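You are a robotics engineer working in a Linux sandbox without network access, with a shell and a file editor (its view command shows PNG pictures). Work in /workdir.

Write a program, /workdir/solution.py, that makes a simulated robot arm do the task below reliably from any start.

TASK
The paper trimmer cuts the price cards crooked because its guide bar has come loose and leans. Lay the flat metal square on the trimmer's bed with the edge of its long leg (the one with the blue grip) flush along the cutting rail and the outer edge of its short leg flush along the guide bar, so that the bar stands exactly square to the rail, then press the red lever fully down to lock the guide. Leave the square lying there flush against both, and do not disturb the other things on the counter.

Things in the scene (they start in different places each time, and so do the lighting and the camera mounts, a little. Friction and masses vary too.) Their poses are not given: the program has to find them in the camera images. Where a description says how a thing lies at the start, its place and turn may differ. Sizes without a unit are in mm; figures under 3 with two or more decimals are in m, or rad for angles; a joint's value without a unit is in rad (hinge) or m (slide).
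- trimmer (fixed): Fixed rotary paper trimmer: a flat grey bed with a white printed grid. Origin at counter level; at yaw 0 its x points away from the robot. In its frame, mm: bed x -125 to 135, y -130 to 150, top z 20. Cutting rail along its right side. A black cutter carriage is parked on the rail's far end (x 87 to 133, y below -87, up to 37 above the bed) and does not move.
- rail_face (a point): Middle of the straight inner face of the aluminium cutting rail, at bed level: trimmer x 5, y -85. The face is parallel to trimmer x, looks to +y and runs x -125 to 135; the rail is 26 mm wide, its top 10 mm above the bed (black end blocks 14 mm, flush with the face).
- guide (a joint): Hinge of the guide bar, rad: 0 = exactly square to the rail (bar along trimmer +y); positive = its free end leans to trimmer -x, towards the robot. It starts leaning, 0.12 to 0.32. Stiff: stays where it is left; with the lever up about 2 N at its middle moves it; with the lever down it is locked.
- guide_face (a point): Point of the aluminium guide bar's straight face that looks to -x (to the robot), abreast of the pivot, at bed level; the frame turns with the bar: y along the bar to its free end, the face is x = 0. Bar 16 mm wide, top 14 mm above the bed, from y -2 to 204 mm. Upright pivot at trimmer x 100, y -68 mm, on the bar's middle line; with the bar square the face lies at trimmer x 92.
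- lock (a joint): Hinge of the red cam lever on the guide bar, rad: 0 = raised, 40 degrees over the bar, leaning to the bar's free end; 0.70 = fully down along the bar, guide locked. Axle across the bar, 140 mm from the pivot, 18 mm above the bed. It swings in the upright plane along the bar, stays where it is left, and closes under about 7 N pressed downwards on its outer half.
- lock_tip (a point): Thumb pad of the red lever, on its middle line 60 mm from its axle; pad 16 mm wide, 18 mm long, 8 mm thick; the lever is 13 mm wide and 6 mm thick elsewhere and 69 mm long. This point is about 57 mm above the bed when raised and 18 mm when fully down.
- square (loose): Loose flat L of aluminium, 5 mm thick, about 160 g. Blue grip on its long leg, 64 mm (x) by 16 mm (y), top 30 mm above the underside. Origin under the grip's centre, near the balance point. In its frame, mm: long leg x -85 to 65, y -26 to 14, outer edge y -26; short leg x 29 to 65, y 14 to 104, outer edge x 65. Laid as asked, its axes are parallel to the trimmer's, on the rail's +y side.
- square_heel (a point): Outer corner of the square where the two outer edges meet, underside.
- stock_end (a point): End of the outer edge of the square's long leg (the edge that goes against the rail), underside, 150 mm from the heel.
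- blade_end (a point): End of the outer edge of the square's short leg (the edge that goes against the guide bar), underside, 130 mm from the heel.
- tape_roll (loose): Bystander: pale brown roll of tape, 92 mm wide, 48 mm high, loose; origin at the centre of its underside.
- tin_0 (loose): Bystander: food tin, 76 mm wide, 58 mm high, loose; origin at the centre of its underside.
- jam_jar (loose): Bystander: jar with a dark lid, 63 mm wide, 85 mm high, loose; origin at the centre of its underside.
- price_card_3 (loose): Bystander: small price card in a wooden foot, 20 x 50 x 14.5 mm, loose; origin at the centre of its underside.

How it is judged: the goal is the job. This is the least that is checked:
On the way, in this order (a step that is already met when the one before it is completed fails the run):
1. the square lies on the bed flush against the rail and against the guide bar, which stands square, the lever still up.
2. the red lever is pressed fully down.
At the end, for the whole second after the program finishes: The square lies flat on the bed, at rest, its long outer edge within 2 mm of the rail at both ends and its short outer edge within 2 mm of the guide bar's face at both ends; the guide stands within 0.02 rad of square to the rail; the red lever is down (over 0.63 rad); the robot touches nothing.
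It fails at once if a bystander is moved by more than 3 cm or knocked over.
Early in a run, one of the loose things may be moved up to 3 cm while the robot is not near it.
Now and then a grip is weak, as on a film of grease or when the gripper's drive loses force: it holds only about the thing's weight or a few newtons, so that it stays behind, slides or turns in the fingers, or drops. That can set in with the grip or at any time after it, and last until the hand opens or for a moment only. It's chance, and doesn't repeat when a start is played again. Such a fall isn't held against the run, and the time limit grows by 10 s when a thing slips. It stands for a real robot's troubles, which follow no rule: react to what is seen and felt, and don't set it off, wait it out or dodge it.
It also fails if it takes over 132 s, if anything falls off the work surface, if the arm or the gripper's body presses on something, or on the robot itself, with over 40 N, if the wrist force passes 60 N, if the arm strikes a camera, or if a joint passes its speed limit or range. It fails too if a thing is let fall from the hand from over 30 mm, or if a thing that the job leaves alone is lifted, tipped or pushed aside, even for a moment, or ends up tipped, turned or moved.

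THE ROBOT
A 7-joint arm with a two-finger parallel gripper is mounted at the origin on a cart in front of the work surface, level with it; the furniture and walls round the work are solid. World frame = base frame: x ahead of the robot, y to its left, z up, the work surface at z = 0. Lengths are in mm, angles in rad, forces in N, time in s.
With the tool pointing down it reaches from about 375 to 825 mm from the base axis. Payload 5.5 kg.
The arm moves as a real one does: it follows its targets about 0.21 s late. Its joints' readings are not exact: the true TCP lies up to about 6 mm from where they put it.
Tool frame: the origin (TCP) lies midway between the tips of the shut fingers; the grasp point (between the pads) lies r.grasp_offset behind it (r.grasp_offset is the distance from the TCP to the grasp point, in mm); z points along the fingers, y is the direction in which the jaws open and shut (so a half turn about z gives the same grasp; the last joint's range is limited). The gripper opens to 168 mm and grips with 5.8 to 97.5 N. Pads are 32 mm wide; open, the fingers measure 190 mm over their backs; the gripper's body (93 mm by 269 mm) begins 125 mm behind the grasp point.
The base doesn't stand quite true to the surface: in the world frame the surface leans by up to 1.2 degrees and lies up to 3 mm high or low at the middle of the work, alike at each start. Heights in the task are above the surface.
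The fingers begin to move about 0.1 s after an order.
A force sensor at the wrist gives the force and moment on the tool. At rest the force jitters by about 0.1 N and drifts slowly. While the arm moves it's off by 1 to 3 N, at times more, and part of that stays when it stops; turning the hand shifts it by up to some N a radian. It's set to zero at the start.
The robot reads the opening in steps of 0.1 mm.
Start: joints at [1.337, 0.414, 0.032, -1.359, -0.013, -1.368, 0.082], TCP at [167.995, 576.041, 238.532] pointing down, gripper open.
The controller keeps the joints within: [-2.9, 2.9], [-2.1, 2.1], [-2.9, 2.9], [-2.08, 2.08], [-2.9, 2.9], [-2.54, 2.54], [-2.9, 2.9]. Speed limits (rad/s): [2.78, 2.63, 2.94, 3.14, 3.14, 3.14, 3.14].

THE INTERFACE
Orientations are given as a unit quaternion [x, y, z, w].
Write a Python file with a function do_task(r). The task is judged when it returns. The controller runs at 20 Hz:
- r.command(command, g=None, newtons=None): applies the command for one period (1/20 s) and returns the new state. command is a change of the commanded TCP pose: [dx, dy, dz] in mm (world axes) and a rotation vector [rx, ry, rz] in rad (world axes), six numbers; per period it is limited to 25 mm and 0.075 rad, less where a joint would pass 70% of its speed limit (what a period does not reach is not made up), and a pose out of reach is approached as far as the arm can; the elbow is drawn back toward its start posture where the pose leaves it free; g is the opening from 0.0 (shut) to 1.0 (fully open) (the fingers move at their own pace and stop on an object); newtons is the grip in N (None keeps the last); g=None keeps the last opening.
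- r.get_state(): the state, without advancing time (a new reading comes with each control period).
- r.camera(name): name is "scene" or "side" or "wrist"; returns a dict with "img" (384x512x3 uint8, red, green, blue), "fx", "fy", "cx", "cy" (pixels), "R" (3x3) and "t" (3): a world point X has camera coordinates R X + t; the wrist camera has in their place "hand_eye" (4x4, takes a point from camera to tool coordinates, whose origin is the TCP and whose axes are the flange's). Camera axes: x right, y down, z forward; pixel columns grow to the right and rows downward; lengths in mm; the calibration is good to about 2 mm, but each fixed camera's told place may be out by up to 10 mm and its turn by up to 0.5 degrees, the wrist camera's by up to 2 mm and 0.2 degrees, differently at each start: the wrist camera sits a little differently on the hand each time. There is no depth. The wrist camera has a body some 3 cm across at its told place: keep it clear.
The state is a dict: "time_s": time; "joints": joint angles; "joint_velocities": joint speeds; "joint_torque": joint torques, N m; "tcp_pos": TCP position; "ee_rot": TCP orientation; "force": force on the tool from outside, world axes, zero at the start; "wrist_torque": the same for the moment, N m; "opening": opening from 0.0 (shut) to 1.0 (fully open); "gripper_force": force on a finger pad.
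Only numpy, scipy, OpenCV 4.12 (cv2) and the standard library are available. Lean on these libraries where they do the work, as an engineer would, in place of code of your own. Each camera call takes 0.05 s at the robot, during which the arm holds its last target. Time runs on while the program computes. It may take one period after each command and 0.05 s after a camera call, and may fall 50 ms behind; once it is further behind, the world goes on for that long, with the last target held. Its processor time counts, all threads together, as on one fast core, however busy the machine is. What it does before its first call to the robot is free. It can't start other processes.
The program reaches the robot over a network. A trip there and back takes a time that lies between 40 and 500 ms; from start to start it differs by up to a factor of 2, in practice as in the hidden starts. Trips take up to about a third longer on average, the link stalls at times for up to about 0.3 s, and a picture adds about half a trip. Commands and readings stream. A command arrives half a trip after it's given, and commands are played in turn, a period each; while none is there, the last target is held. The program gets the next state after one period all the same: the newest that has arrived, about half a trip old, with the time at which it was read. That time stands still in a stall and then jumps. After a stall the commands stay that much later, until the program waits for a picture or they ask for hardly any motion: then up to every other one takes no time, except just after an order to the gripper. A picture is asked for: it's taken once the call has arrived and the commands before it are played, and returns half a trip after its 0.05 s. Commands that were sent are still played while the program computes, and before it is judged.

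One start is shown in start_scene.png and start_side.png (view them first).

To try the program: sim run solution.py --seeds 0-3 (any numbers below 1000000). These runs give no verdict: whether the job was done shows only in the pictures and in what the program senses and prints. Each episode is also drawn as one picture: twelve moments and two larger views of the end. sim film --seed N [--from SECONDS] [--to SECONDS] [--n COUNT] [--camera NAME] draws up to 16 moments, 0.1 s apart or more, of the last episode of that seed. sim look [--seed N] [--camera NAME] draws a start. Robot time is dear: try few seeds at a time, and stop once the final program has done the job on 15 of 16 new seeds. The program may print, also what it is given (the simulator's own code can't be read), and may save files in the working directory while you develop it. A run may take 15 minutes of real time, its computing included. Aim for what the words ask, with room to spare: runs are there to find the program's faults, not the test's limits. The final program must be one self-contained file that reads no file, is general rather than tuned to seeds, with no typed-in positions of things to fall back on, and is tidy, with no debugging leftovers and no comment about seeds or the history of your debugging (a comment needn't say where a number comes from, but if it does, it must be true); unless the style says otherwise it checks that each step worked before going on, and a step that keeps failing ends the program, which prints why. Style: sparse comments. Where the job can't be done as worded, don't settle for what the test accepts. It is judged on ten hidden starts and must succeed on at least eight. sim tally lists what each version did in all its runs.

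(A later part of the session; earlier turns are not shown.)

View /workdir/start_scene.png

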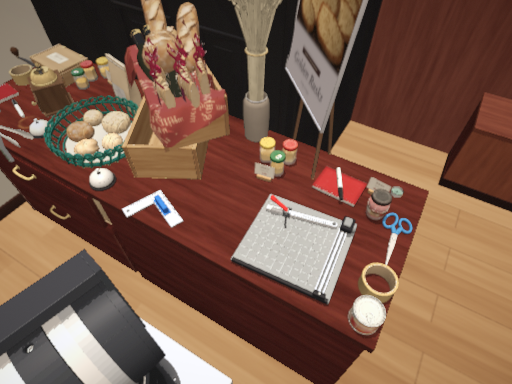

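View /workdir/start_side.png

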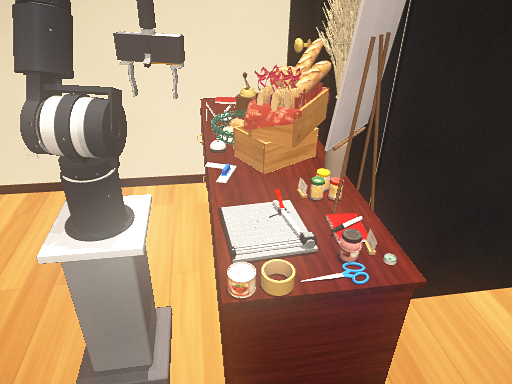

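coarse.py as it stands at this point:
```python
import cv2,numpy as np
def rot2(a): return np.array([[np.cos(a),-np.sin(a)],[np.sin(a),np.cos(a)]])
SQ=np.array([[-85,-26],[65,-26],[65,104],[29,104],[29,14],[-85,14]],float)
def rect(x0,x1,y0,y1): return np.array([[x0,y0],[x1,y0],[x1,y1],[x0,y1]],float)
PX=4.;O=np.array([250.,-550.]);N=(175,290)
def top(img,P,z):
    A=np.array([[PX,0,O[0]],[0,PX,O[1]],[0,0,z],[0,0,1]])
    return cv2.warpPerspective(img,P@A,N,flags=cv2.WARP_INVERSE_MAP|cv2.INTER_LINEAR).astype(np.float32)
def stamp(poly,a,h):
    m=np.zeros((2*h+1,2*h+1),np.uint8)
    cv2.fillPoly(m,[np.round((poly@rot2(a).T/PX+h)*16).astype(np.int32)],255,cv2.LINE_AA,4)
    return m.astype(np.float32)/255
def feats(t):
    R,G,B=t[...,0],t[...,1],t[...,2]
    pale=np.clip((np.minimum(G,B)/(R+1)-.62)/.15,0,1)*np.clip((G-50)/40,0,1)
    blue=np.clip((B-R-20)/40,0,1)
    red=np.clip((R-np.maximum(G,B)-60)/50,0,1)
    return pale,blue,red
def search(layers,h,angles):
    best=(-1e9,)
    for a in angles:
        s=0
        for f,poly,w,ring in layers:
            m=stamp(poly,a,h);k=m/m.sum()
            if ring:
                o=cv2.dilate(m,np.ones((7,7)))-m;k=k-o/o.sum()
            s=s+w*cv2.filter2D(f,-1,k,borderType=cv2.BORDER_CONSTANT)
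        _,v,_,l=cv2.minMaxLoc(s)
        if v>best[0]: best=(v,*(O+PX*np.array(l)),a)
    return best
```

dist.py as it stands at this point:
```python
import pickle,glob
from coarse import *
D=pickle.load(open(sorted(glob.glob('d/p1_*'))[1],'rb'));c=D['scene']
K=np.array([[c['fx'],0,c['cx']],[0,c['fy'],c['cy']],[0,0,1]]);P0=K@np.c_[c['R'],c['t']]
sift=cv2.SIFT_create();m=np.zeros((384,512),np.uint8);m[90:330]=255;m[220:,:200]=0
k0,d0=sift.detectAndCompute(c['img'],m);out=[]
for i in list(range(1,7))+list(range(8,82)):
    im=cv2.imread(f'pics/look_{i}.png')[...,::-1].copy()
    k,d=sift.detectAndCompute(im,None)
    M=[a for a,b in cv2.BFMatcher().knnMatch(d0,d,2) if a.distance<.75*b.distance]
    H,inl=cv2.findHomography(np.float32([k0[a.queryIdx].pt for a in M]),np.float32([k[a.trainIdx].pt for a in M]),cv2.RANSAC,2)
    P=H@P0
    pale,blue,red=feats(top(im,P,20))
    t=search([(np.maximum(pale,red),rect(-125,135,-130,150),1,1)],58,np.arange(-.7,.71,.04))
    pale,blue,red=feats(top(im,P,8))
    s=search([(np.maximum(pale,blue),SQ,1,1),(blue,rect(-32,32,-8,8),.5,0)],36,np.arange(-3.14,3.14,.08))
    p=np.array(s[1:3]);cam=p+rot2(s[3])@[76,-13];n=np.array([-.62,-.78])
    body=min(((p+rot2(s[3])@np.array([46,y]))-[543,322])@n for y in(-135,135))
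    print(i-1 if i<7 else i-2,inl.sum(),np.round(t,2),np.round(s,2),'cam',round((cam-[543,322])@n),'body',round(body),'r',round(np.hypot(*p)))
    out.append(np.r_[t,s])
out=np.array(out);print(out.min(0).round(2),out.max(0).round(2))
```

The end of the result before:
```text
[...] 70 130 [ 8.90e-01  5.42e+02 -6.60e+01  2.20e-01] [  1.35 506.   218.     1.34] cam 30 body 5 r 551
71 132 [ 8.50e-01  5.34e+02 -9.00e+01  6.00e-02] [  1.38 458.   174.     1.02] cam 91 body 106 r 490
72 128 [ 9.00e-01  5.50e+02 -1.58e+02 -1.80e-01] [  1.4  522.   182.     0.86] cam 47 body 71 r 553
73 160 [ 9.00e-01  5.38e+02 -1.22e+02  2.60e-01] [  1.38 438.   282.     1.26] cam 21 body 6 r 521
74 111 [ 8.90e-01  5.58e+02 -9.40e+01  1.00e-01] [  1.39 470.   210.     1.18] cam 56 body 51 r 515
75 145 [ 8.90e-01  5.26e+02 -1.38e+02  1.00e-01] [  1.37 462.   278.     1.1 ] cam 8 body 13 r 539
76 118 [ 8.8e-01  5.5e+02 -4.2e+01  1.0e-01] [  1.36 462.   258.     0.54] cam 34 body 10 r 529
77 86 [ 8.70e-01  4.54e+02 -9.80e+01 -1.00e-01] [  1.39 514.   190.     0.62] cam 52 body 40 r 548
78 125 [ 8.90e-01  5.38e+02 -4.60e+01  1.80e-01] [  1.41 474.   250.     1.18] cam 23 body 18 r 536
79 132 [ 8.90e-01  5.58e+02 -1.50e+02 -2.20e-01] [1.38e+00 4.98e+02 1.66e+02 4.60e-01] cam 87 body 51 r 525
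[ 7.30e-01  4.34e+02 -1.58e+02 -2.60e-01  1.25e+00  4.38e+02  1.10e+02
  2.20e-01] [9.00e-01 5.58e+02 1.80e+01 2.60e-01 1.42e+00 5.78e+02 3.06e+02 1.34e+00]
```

```bash
cd /workdir; cat > kin.py <<'E'
import pickle,numpy as np
from scipy.spatial.transform import Rotation as Ro
from scipy.optimize import least_squares
L,S=pickle.load(open('d/p2.pkl','rb'))
def fk(q,d,sg):
    R=np.eye(3);p=np.zeros(3);ln=[d[0],0,d[1],0,d[2],0,d[3]]
    for i in range(7):
        R=R@Ro.from_euler('z' if i%2==0 else 'y',q[i]*sg[i]).as_matrix();p=p+R[:,2]*ln[i]
    return p
for sg in ([1,1,1,-1,1,-1,1],[1,1,-1,-1,1,-1,1],[1,1,1,-1,-1,-1,1]):
    o=least_squares(lambda d:np.concatenate([fk(s['joints'],d,sg)-s['tcp_pos'] for s in S[::10]]),[400,400,400,500]);print(o.x,np.abs(o.fun).max())
for s in S[:110:3]: print(round(s['time_s'],2),s['tcp_pos'].round(1),s['force'].round(1),s['wrist_torque'].round(2),round(s['opening'],3),s['gripper_force'])
E
python3 kin.py
cat > vis.py <<'E'
import cv2,numpy as np
from scipy.spatial.transform import Rotation as Ro
from scipy.optimize import least_squares
def pose(p=(0,0,0),rv=(0,0,0)):
    T=np.eye(4);T[:3,:3]=Ro.from_rotvec(rv).as_matrix();T[:3,3]=p;return T
def tf(T,X): return np.asarray(X)@T[:3,:3].T+T[:3,3]
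def mkP(c,s):
    K=np.array([[c['fx'],0,c['cx']],[0,c['fy'],c['cy']],[0,0,1]])
    if 'R' in c: return K@np.c_[c['R'],c['t']]
    return K@np.linalg.inv(pose(s['tcp_pos'],Ro.from_quat(s['ee_rot']).as_rotvec())@c['hand_eye'])[:3]
def proj(P,X):
    u=tf(P,X);return u[...,:2]/u[...,2:]
def seg(a,b,step=4):
    a,b=np.array(a,float),np.array(b,float);n=int(np.linalg.norm(b-a)/step)+1
    X=np.linspace(a,b,n);t=(b-a)/np.linalg.norm(b-a)
    return np.c_[X,np.tile([t[1],-t[0],0],(n,1))]
def fit(im,P,T,E,sig,ws=(8,5,3,2),valid=None):
    x=np.zeros(6);X=E[:,:3]
    for w in ws:
        Q=P@T@pose(x[:3],x[3:]);u=proj(Q,X);t=proj(Q,X+np.cross([0,0,1],E[:,3:]))-u;t/=np.linalg.norm(t,axis=1)[:,None];n=np.c_[t[:,1],-t[:,0]]
        n*=np.sign(((proj(Q,X+E[:,3:])-u)*n).sum(1))[:,None]
        o=np.arange(-w-1,w+1.01,.25)
        pr=0
        for k in(-1.5,0,1.5):
            g=(u[:,None]+k*t[:,None]+o[None,:,None]*n[:,None]).astype(np.float32);pr=pr+cv2.remap(im,g[...,0],g[...,1],cv2.INTER_CUBIC)/3
        d=pr[:,:-8]-pr[:,8:];i=d.argmax(1);st=d.max(1)
        ok=(st>12)&(i>0)&(i<d.shape[1]-1)&(u[:,0]>5)&(u[:,0]<506)&(u[:,1]>5)&(u[:,1]<(260))
        i=np.clip(i,1,d.shape[1]-2);r=np.arange(len(i));a,b,c=d[r,i-1],d[r,i],d[r,i+1]
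        off=o[4:-4][i]+.125*(a-c)/np.minimum(a-2*b+c,-1e-6);m=u+off[:,None]*n
        f=lambda x:np.r_[((proj(P@T@pose(x[:3],x[3:]),X[ok])-m[ok])*n[ok]).sum(1),x/sig]
        x=least_squares(f,x,loss='cauchy',f_scale=w/5,x_scale=sig).x
    return T@pose(x[:3],x[3:]),ok,f(x)[:-6],m
def rectify(img,P,T,z,x0,x1,y0,y1,k=4):
    A=np.array([[0,-1/k,x1],[-1/k,0,y1],[0,0,z],[0,0,1]])
    return cv2.warpPerspective(np.ascontiguousarray(img[...,::-1]),P@T@A,(int((y1-y0)*k),int((x1-x0)*k)),flags=cv2.WARP_INVERSE_MAP|cv2.INTER_CUBIC)
E
cat > t1.py <<'E'
import pickle
from vis import *
np.set_printoptions(precision=3,suppress=True)
L,S=pickle.load(open('d/p2.pkl','rb'))
E=np.vstack([seg((135,-80,20),(135,146,20)),seg((131,150,20),(-121,150,20)),seg((-125,146,20),(-125,-80,20)),seg((-121,-130,20),(80,-130,20))])
for i in (1,2,5,6,7):
    n,c,s=L[i];P=mkP(c,s);im=c['img'][...,1].astype(np.float32)
    T,ok,r,m=fit(im,P,pose((538,-38,0),(0,0,.22)),E,np.array([20,20,5,.02,.02,.1]),(12,8,5,3,2))
    print(T[:3,3],Ro.from_matrix(T[:3,:3]).as_euler('xyz'),ok.sum(),np.median(abs(r)))
    if i==1:
        print(r.round(1));a=rectify(c['img'],P,T,20,-140,150,-145,165);
        Q=np.vstack([seg(a+(5,),b+(5,)) for a,b in [((-82,-26),(62,-26)),((65,-23),(65,101)),((62,104),(32,104)),((29,101),(29,18)),((20,14),(-82,14)),((-85,11),(-85,-23))]])
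        Tq,ok,r,m=fit(im,P,pose((454,190,0),(0,0,.86)),Q,np.array([20,20,5,.02,.02,.1]),(12,8,5,3,2))
        print('sq',Tq[:3,3],Ro.from_matrix(Tq[:3,:3]).as_euler('xyz'),ok.sum(),np.median(abs(r)))
        cv2.imwrite('m2.png',np.hstack([rectify(c['img'],P,Tq,z,-100,80,-40,120,5) for z in (5,30)]))
        cv2.imwrite('m.png',a)
E
python3 t1.py
```

View /workdir/m.png

View /workdir/m2.png

```text
[-1361.8987945    451.60532087   414.18521009 -1273.60708306] 51.47407398805453
[-1550.06375241   740.88009781   261.10979074 -1148.54401562] 88.71366185021253
[ 46.13212841 548.42127668 371.78232354 240.03197618] 60.97676461086402
0.44 [167.9 575.8 238. ] [-0.1 -0.1 -0. ] [0.   0.01 0.01] 1.0 0.0
0.57 [167.9 575.8 238. ] [ 0.  -0.1  0.2] [ 0.    0.01 -0.  ] 1.0 0.0
0.72 [167.9 575.8 238. ] [-0.  -0.1 -0.3] [0.01 0.   0.  ] 1.0 0.0
0.86 [167.9 575.8 238. ] [-0.1  0.  -0.1] [-0.01 -0.    0.  ] 1.0 0.0
1.01 [167.8 575.2 237.8] [-0.7  0.6  0.4] [ 0.09  0.04 -0.01] 0.859 0.0
1.11 [169.4 571.7 237.4] [-0.9  0.5 -0.7] [0.02 0.04 0.01] 0.73 0.0
1.29 [178.5 560.8 238. ] [-0.7  0.7  1.3] [0.08 0.05 0.  ] 0.491 0.0
1.43 [191.3 544.5 238.7] [ 2.   2.1 -1.7] [ 0.06  0.04 -0.  ] 0.405 0.0
1.59 [209.8 520.2 239.3] [-1.8  2.5 -1.2] [0.03 0.04 0.  ] 0.4 0.0
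1.68 [221.  505.4 239.5] [-2.4  1.2  0.4] [0.02 0.02 0.01] 0.4 0.0
1.91 [255.4 459.5 239.9] [0.1 0.9 1.4] [-0.    0.02  0.01] 0.4 0.0
2.08 [281.8 424.1 240.2] [ 0.7  1.1 -0. ] [-0.03 -0.01  0.01] 0.4 0.0
2.17 [295.  406.3 240.2] [ 1.4  1.5 -0.5] [-0.03 -0.02  0.01] 0.4 0.0
2.31 [312.5 382.5 240.3] [ 0.5 -0.6  1.1] [-0.04 -0.03  0.01] 0.4 0.0
2.54 [336.  350.2 240.4] [-1.3 -0.3  0.2] [-0.07 -0.02  0.01] 0.4 0.0
2.66 [343.5 339.9 240.4] [-0.8 -1.   1.2] [-0.07 -0.03  0.  ] 0.4 0.0
2.83 [349.  331.9 240.4] [-1.3 -0.3  0.2] [-0.01 -0.01  0.01] 0.4 0.0
2.98 [351.9 326.5 240. ] [-2.8  0.1 -0.2] [ 0.03  0.03 -0.  ] 0.4 0.0
3.13 [358.2 314.4 238.7] [-3.2  0.8  0.8] [0.12 0.08 0.01] 0.4 0.0
3.25 [367.4 297.6 237.6] [-1.3  1.4 -1.3] [0.06 0.04 0.  ] 0.4 0.0
3.41 [382.6 269.2 235.4] [-0.9 -0.5  0.4] [0.03 0.03 0.01] 0.4 0.0
3.52 [394.2 247.3 233.7] [-5.  -0.4  0.1] [0.02 0.03 0.01] 0.4 0.0
3.74 [419.9 198.2 231.5] [-0.5 -0.1  0.4] [-0.02 -0.    0.  ] 0.4 0.0
3.88 [432.3 168.6 227.4] [-3.3 -0.4 -2.1] [-0.07  0.03 -0.01] 0.4 0.0
4.0 [444.1 144.4 224.9] [-2.8 -0.3 -1.2] [-0.07 -0.01  0.01] 0.4 0.0
4.14 [455.4 122.3 223. ] [-1.6 -0.   0.7] [-0.08 -0.02  0.01] 0.4 0.0
4.33 [465.7 102.7 221.6] [-2.6 -1.9  0.8] [-0.15 -0.03 -0.01] 0.4 0.0
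5.28 [470.3 100.3 220.6] [-2.8 -0.   0. ] [-0.01  0.02 -0.01] 0.4 0.0
5.4 [470.2 100.4 220.5] [-2.7 -0.2  0.3] [-0.01  0.   -0.  ] 0.4 0.0
5.58 [470.1 100.3 220.5] [-2.7 -0.2  0.3] [-0.01  0.01  0.  ] 0.4 0.0
5.72 [470.2 100.  220.5] [-3.1  0.2  0.2] [0.01 0.04 0.01] 0.4 0.0
5.88 [471.6  95.5 220.3] [-3.2  1.  -0.3] [0.11 0.05 0.  ] 0.4 0.0
6.03 [480.4  80.3 221.6] [-3.4 -0.9  1.7] [ 0.02  0.05 -0.01] 0.4 0.0
6.17 [492.3  60.4 221.4] [-2.5  0.3  0. ] [ 0.06  0.06 -0.01] 0.4 0.0
6.33 [506.7  28.9 220.9] [-4.5 -0.3 -1.6] [-0.01  0.03  0.  ] 0.4 0.0
6.43 [517.2   6.7 221. ] [-2.6  1.5  0.6] [ 0.01  0.06 -0.  ] 0.4 0.0
6.62 [535.1 -31.9 220.7] [-3.2 -0.2 -1.1] [-0.15 -0.05 -0.01] 0.4 0.0
[542.743 -46.313 -10.092] [-0.074  0.009  0.214] 185 0.16832907966680183
[ 0.8  1.1  1.   0.7  0.9  1.   0.9  0.7  0.9  0.9  0.6  0.6  0.7  0.7
  0.5  0.6  0.7  0.4  0.3  0.5  0.5  0.2  0.2  0.4  0.3  0.1  0.2  0.3
  0.2 -0.   0.1  0.2 -0.1 -0.2  0.   0.  -0.3 -0.2 -0.1 -0.3 -0.4 -0.4
 -0.2 -0.5 -0.6 -0.4 -0.3 -0.6 -0.6 -0.4 -0.4 -0.7 -0.8 -0.6 -0.7 -0.9
 -0.9 -0.6 -0.5 -0.4 -0.4 -0.6 -0.4 -0.3 -0.4 -0.5 -0.4 -0.2 -0.3 -0.3
 -0.3 -0.2 -0.2 -0.3 -0.2 -0.1 -0.2 -0.2 -0.1  0.  -0.  -0.2 -0.1  0.1
  0.  -0.2 -0.1  0.1  0.2 -0.  -0.1  0.1  0.2  0.1 -0.   0.1  0.2  0.1
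 -0.   0.1  0.2  0.2  0.   0.   0.2  0.3  0.2  0.1  0.1  0.2 -0.   0.1
  0.1  0.1  0.2  0.2  0.2  0.2  0.5  0.5  0.2  0.2 -0.1 -0.1  0.1  0.2
  0.1  0.1  0.3  0.4  0.6  0.5  0.6  0.9 -0.4 -0.2 -0.2 -0.1 -0.1 -0.1
 -0.1 -0.1 -0.1 -0.  -0.  -0.1 -0.1 -0.  -0.  -0.  -0.1  0.1  0.1  0.
 -0.1  0.   0.   0.1  0.   0.   0.   0.   0.  -0.  -0.  -0.   0.1 -0.1
 -0.   0.   0.1 -0.  -0.   0.1  0.   0.  -0.1 -0.  -0.1  0.1  0.  -0.1
 -0.1  0.   0. ]
sq [468.711 189.525   9.115] [-0.002 -0.187  0.902] 61 0.1233139842507482
[539.458 -45.402  -5.519] [0.003 0.005 0.219] 140 0.052907471981361365
[540.697 -45.156  -6.111] [0.001 0.007 0.222] 134 0.052950282444210545
[538.984 -45.658  -0.014] [ 0.002 -0.     0.222] 71 0.03365780891742344
[541.696 -43.219  -4.873] [-0.001  0.007  0.22 ] 113 0.060804619984136554
```

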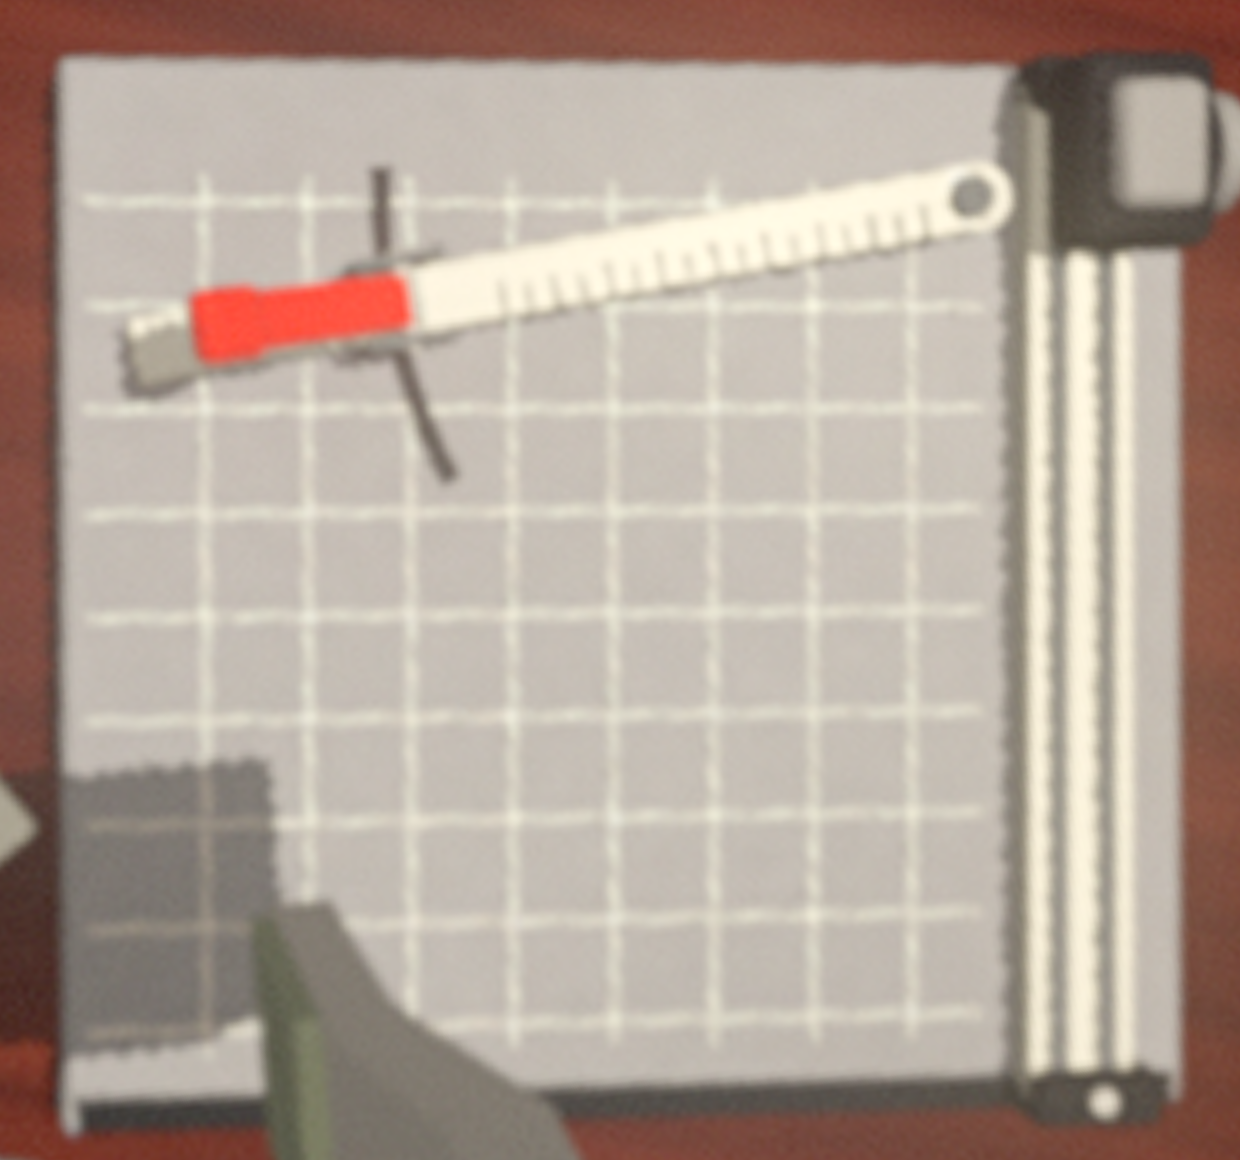

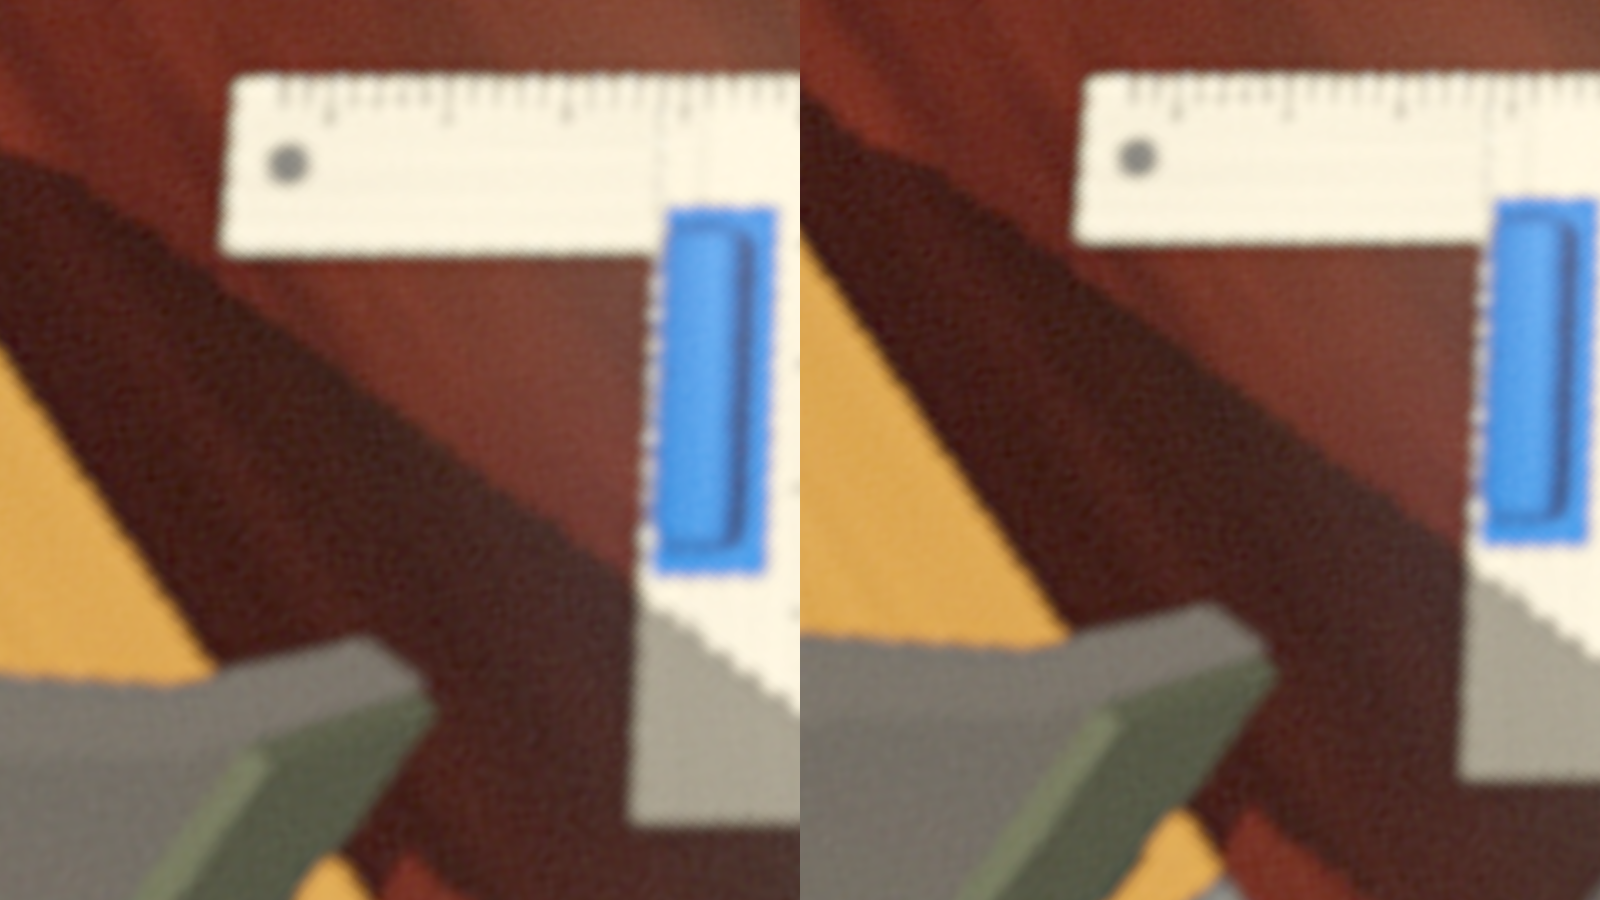

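```bash
cd /workdir; cat > kin.py <<'E'
import pickle,numpy as np,itertools
from scipy.spatial.transform import Rotation as Ro
from scipy.optimize import least_squares
np.set_printoptions(precision=1,suppress=True)
L,S=pickle.load(open('d/p2.pkl','rb'));S=S[::3]
for s3,s5,s7 in itertools.product([1,-1],repeat=3):
    sg=[1,1,s3,-1,s5,-1,s7];A=[];e=[]
    for s in S:
        R=np.eye(3);row=[]
        for i in range(7):
            R=R@Ro.from_euler('z' if i%2==0 else 'y',s['joints'][i]*sg[i]).as_matrix();row.append(R)
        A.append(np.hstack(row));e.append((Ro.from_matrix(R).inv()*Ro.from_quat(s['ee_rot'])).as_matrix())
    A=np.vstack(A);b=np.concatenate([s['tcp_pos'] for s in S]);x=np.linalg.lstsq(A,b,rcond=1e-5)[0]
    print(sg,np.std(e,0).max().round(4),np.abs(A@x-b).max().round(2)); 
    if np.std(e,0).max()<.01: print(x.reshape(7,3))
E
python3 kin.py
cat > t1.py <<'E'
import pickle
from vis import *
np.set_printoptions(precision=3,suppress=True)
L,S=pickle.load(open('d/p2.pkl','rb'))
E=np.vstack([seg((135,-70,20),(135,146,20)),seg((131,150,20),(-121,150,20)),seg((-110,-130,20),(70,-130,20))])
out=[]
for i in (1,2,5):
    n,c,s=L[i];P=mkP(c,s);im=c['img'][...,1].astype(np.float32)
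    T,ok,r,m=fit(im,P,pose((540,-45,-5),(0,0,.22)),E,np.array([20,20,5,.02,.02,.1]),(8,5,3,2))
    print(T[:3,3],Ro.from_matrix(T[:3,:3]).as_euler('xyz'),ok.sum(),np.median(abs(r)))
    a=rectify(c['img'],P,T,20,-140,150,-145,165);out.append(a)
    from scipy.signal import find_peaks
    g=a[...,1].astype(float)
    pr=g[320:700,:].mean(0);print('y',165-find_peaks(pr,prominence=6)[0]/4)
    pr=g[:,550:950].mean(1);print('x',150-find_peaks(pr,prominence=6)[0]/4)
    g=rectify(c['img'],P,T,30,-140,150,-145,165)[...,1].astype(float);pr=g[320:700,:].mean(0);print('rail dark',165-find_peaks(-pr,prominence=16)[0]/4,'bright',165-find_peaks(pr,prominence=26)[0]/4)
    if i==1:
        Q=np.vstack([seg(a+(5,),b+(5,)) for a,b in [((-82,-26),(62,-26)),((65,-23),(65,101)),((62,104),(32,104)),((29,101),(29,18)),((-40,14),(-82,14)),((-85,11),(-85,-23))]])
        Tq,ok,r,m=fit(im,P,pose((465,187,-5),(0,0,.9)),Q,np.array([20,20,5,.02,.02,.1]),(12,8,5,3,2))
        print('sq',Tq[:3,3],Ro.from_matrix(Tq[:3,:3]).as_euler('xyz'),ok.sum(),np.median(abs(r)))
        cv2.imwrite('m2.png',np.hstack([rectify(c['img'],P,Tq,z,-100,80,-40,120,5) for z in (5,30)]))
cv2.imwrite('m.png',cv2.resize(np.hstack(out[:2]),None,fx=.75,fy=.75))
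E
python3 t1.py
```

View /workdir/m.png

```text
[1, 1, 1, -1, 1, -1, 1] 0.0 0.0
[[ -0.   49.9 335. ]
 [  0.   49.9 236. ]
 [ -0.  -41.3 236. ]
 [  0.  -41.3 206.8]
 [  0.  -29.9 206.9]
 [ -0.  -29.9 222.2]
 [  0.    0.  222.2]]
[1, 1, 1, -1, 1, -1, -1] 0.356 0.0
[1, 1, 1, -1, -1, -1, 1] 0.0962 1.57
[1, 1, 1, -1, -1, -1, -1] 0.3746 1.59
[1, 1, -1, -1, 1, -1, 1] 0.2639 10.6
[1, 1, -1, -1, 1, -1, -1] 0.4769 10.71
[1, 1, -1, -1, -1, -1, 1] 0.2974 11.07
[1, 1, -1, -1, -1, -1, -1] 0.4997 11.16
[540.513 -45.834  -2.955] [-0.011  0.004  0.218] 165 0.06347657550861319
y [ 138.5   115.     89.75   64.75   39.5    14.5   -10.5   -35.75  -60.75
  -93.5  -104.5  -115.5 ]
x [  93.25   75.25   50.     25.     -0.25  -25.25  -50.5   -75.5  -100.5 ]
rail dark [ 111.     63.     37.75    5.5   -11.25  -43.5   -82.5   -93.   -105.  ] bright [ -56.25  -88.    -98.75 -109.75]
sq [468.693 189.528   9.138] [ 0.001 -0.186  0.902] 61 0.12876514162256408
[539.453 -45.399  -5.444] [0.002 0.004 0.219] 133 0.05489598945061584
y [ 116.     91.25   75.25   41.     16.     -9.    -34.25  -59.25  -86.75
  -97.5  -108.75]
x [  93.5    74.75   49.5    24.5    -0.5   -26.    -51.    -76.5  -101.75
 -114.  ]
rail dark [  59.25   26.      9.75  -14.75  -40.75  -41.25  -83.    -91.5  -103.5 ] bright [ -60.    -86.75  -97.5  -108.25]
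[540.696 -45.154  -6.08 ] [0.001 0.007 0.221] 127 0.04882184616341629
y [ 145.    116.25   91.25   71.5    41.     16.25   -9.    -34.25  -59.25
  -73.5   -86.5   -97.   -108.75]
x [  93.75   74.75   49.5    24.25   -0.75  -26.    -51.25  -76.5   -88.5
 -101.5 ]
rail dark [   9.75  -14.75  -39.    -83.25  -91.5  -103.75] bright [ -60.25  -86.75  -96.75 -108.25]
```

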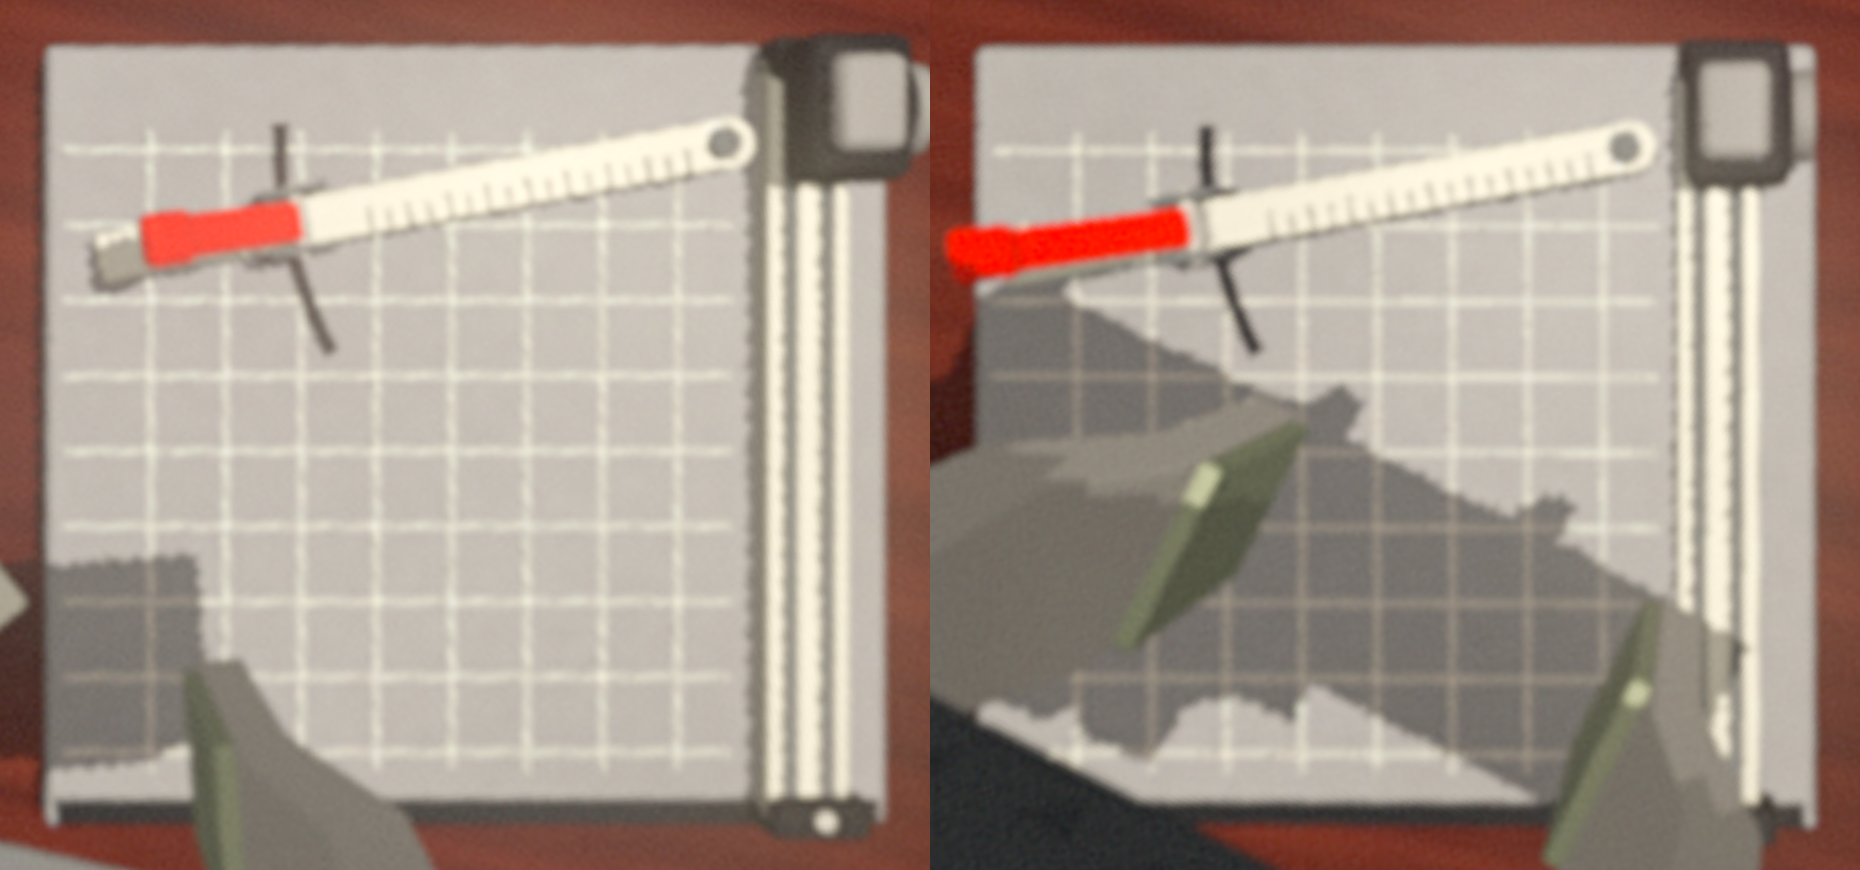

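```bash
cd /workdir; sed -i 's/^out=np.array(out);/out=np.array(out);np.save("d\/dist.npy",out);/' dist.py; python3 dist.py >/dev/null; cat > cl.py <<'E'
import numpy as np,cv2,pickle
from vis import *
from coarse import rot2
L,S=pickle.load(open('d/p2.pkl','rb'))
for s in S[::25]:
    w=s['tcp_pos']-444.4*Ro.from_quat(s['ee_rot']).as_matrix()[:,2]-[0,0,335];q=s['joints']
    print(round(np.linalg.norm(w)-np.sqrt(472**2+413.7**2+2*472*413.7*np.cos(q[3]))),q[[2,4]].round(2),end='; ')
print()
D=np.load('d/dist.npy')
def hand(p,yaw,lean):
    T=np.eye(4);T[:3,:3]=(Ro.from_euler('z',yaw)*Ro.from_euler('y',-lean)*Ro.from_euler('x',np.pi)).as_matrix();T[:3,3]=p;return T
def ml(p,yaw):
    for l in np.arange(.32,-.3,-.01):
        if np.linalg.norm(tf(hand(p,yaw,l),[0,0,-444.4])-[0,0,335])>470: return l
up=np.float32([[538,325],[697,200],[850,395],[691,520]]);low=np.float32([[592,252],[495,454],[760,580],[857,378]])
def clear(T):
    B=np.array([[x,y,z] for x in(-46,46) for y in np.linspace(-135,135,28) for z in(-137,-180,-230)]);X=tf(T,B)
    b=min(-cv2.pointPolygonTest(up,(float(x),float(y)),True)+.12*(z-140) for x,y,z in X)
    lo=min(max(-cv2.pointPolygonTest(low,(float(x),float(y)),True),z-142) for x,y,z in X)
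    c=tf(T,[76,13,-238]);return round(b),round(lo),round(-cv2.pointPolygonTest(up,(float(c[0]),float(c[1])),True)-15+12)
for i,d in enumerate(D):
    t,ty,s,sy=d[1:3],d[3],d[5:7],d[7]
    p=np.r_[s+rot2(sy)@[-12,0],14];q=np.r_[t+rot2(ty)@[-22,-52],34];a,b=ml(p,sy),ml(q,ty)
    c=clear(hand(p,sy,min(a,b)))
    pr=clear(hand(np.r_[t+rot2(ty)@[100,133],40],ty-np.pi/2,-.12))
    if min(c)<45 or min(pr)<35: print(i,round(a,2),round(b,2),c,clear(hand(p,sy,a)),clear(hand(p,sy,0)),pr)
E
python3 cl.py
```

```text
4 [ 0.03 -0.01]; -1 [-0.04  0.01]; -15 [-0.22  0.05]; -24 [-0.33  0.09]; -20 [-0.28  0.08]; -16 [-0.22  0.09]; -10 [-0.14  0.06]; -8 [-0.1   0.05]; -6 [-0.08  0.05]; 1 [-0.01  0.  ]; 11 [ 0.11 -0.05]; 14 [ 0.13 -0.07]; 
4 0.22 0.2 (32, 15, 70) (35, 16, 73) (5, 9, 52) (161, 184, 286)
12 0.17 0.22 (49, 23, 81) (49, 23, 81) (26, 9, 57) (203, 235, 329)
13 0.32 0.31 (28, 17, 76) (29, 17, 78) (-13, 9, 37) (165, 226, 309)
15 0.18 0.19 (61, 41, 97) (61, 41, 97) (37, 16, 62) (160, 179, 286)
19 0.18 -0.11 (16, 3, 45) (58, 33, 63) (32, 11, 44) (78, 101, 239)
21 0.32 0.2 (24, 15, 62) (40, 27, 89) (-2, 9, 26) (150, 177, 275)
32 0.26 0.16 (45, 24, 41) (60, 39, 66) (22, 9, 2) (148, 184, 278)
35 0.13 0.26 (58, 32, 86) (58, 32, 86) (40, 17, 66) (99, 168, 260)
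62 0.19 -0.01 (50, 38, 60) (78, 66, 105) (52, 39, 62) (119, 155, 272)
73 0.17 0.3 (41, 21, 82) (41, 21, 82) (18, 9, 66) (113, 185, 281)
75 0.2 0.24 (54, 30, 67) (54, 30, 67) (26, 9, 33) (162, 219, 310)
78 0.22 0.2 (58, 41, 77) (61, 44, 82) (30, 13, 32) (56, 121, 214)
```

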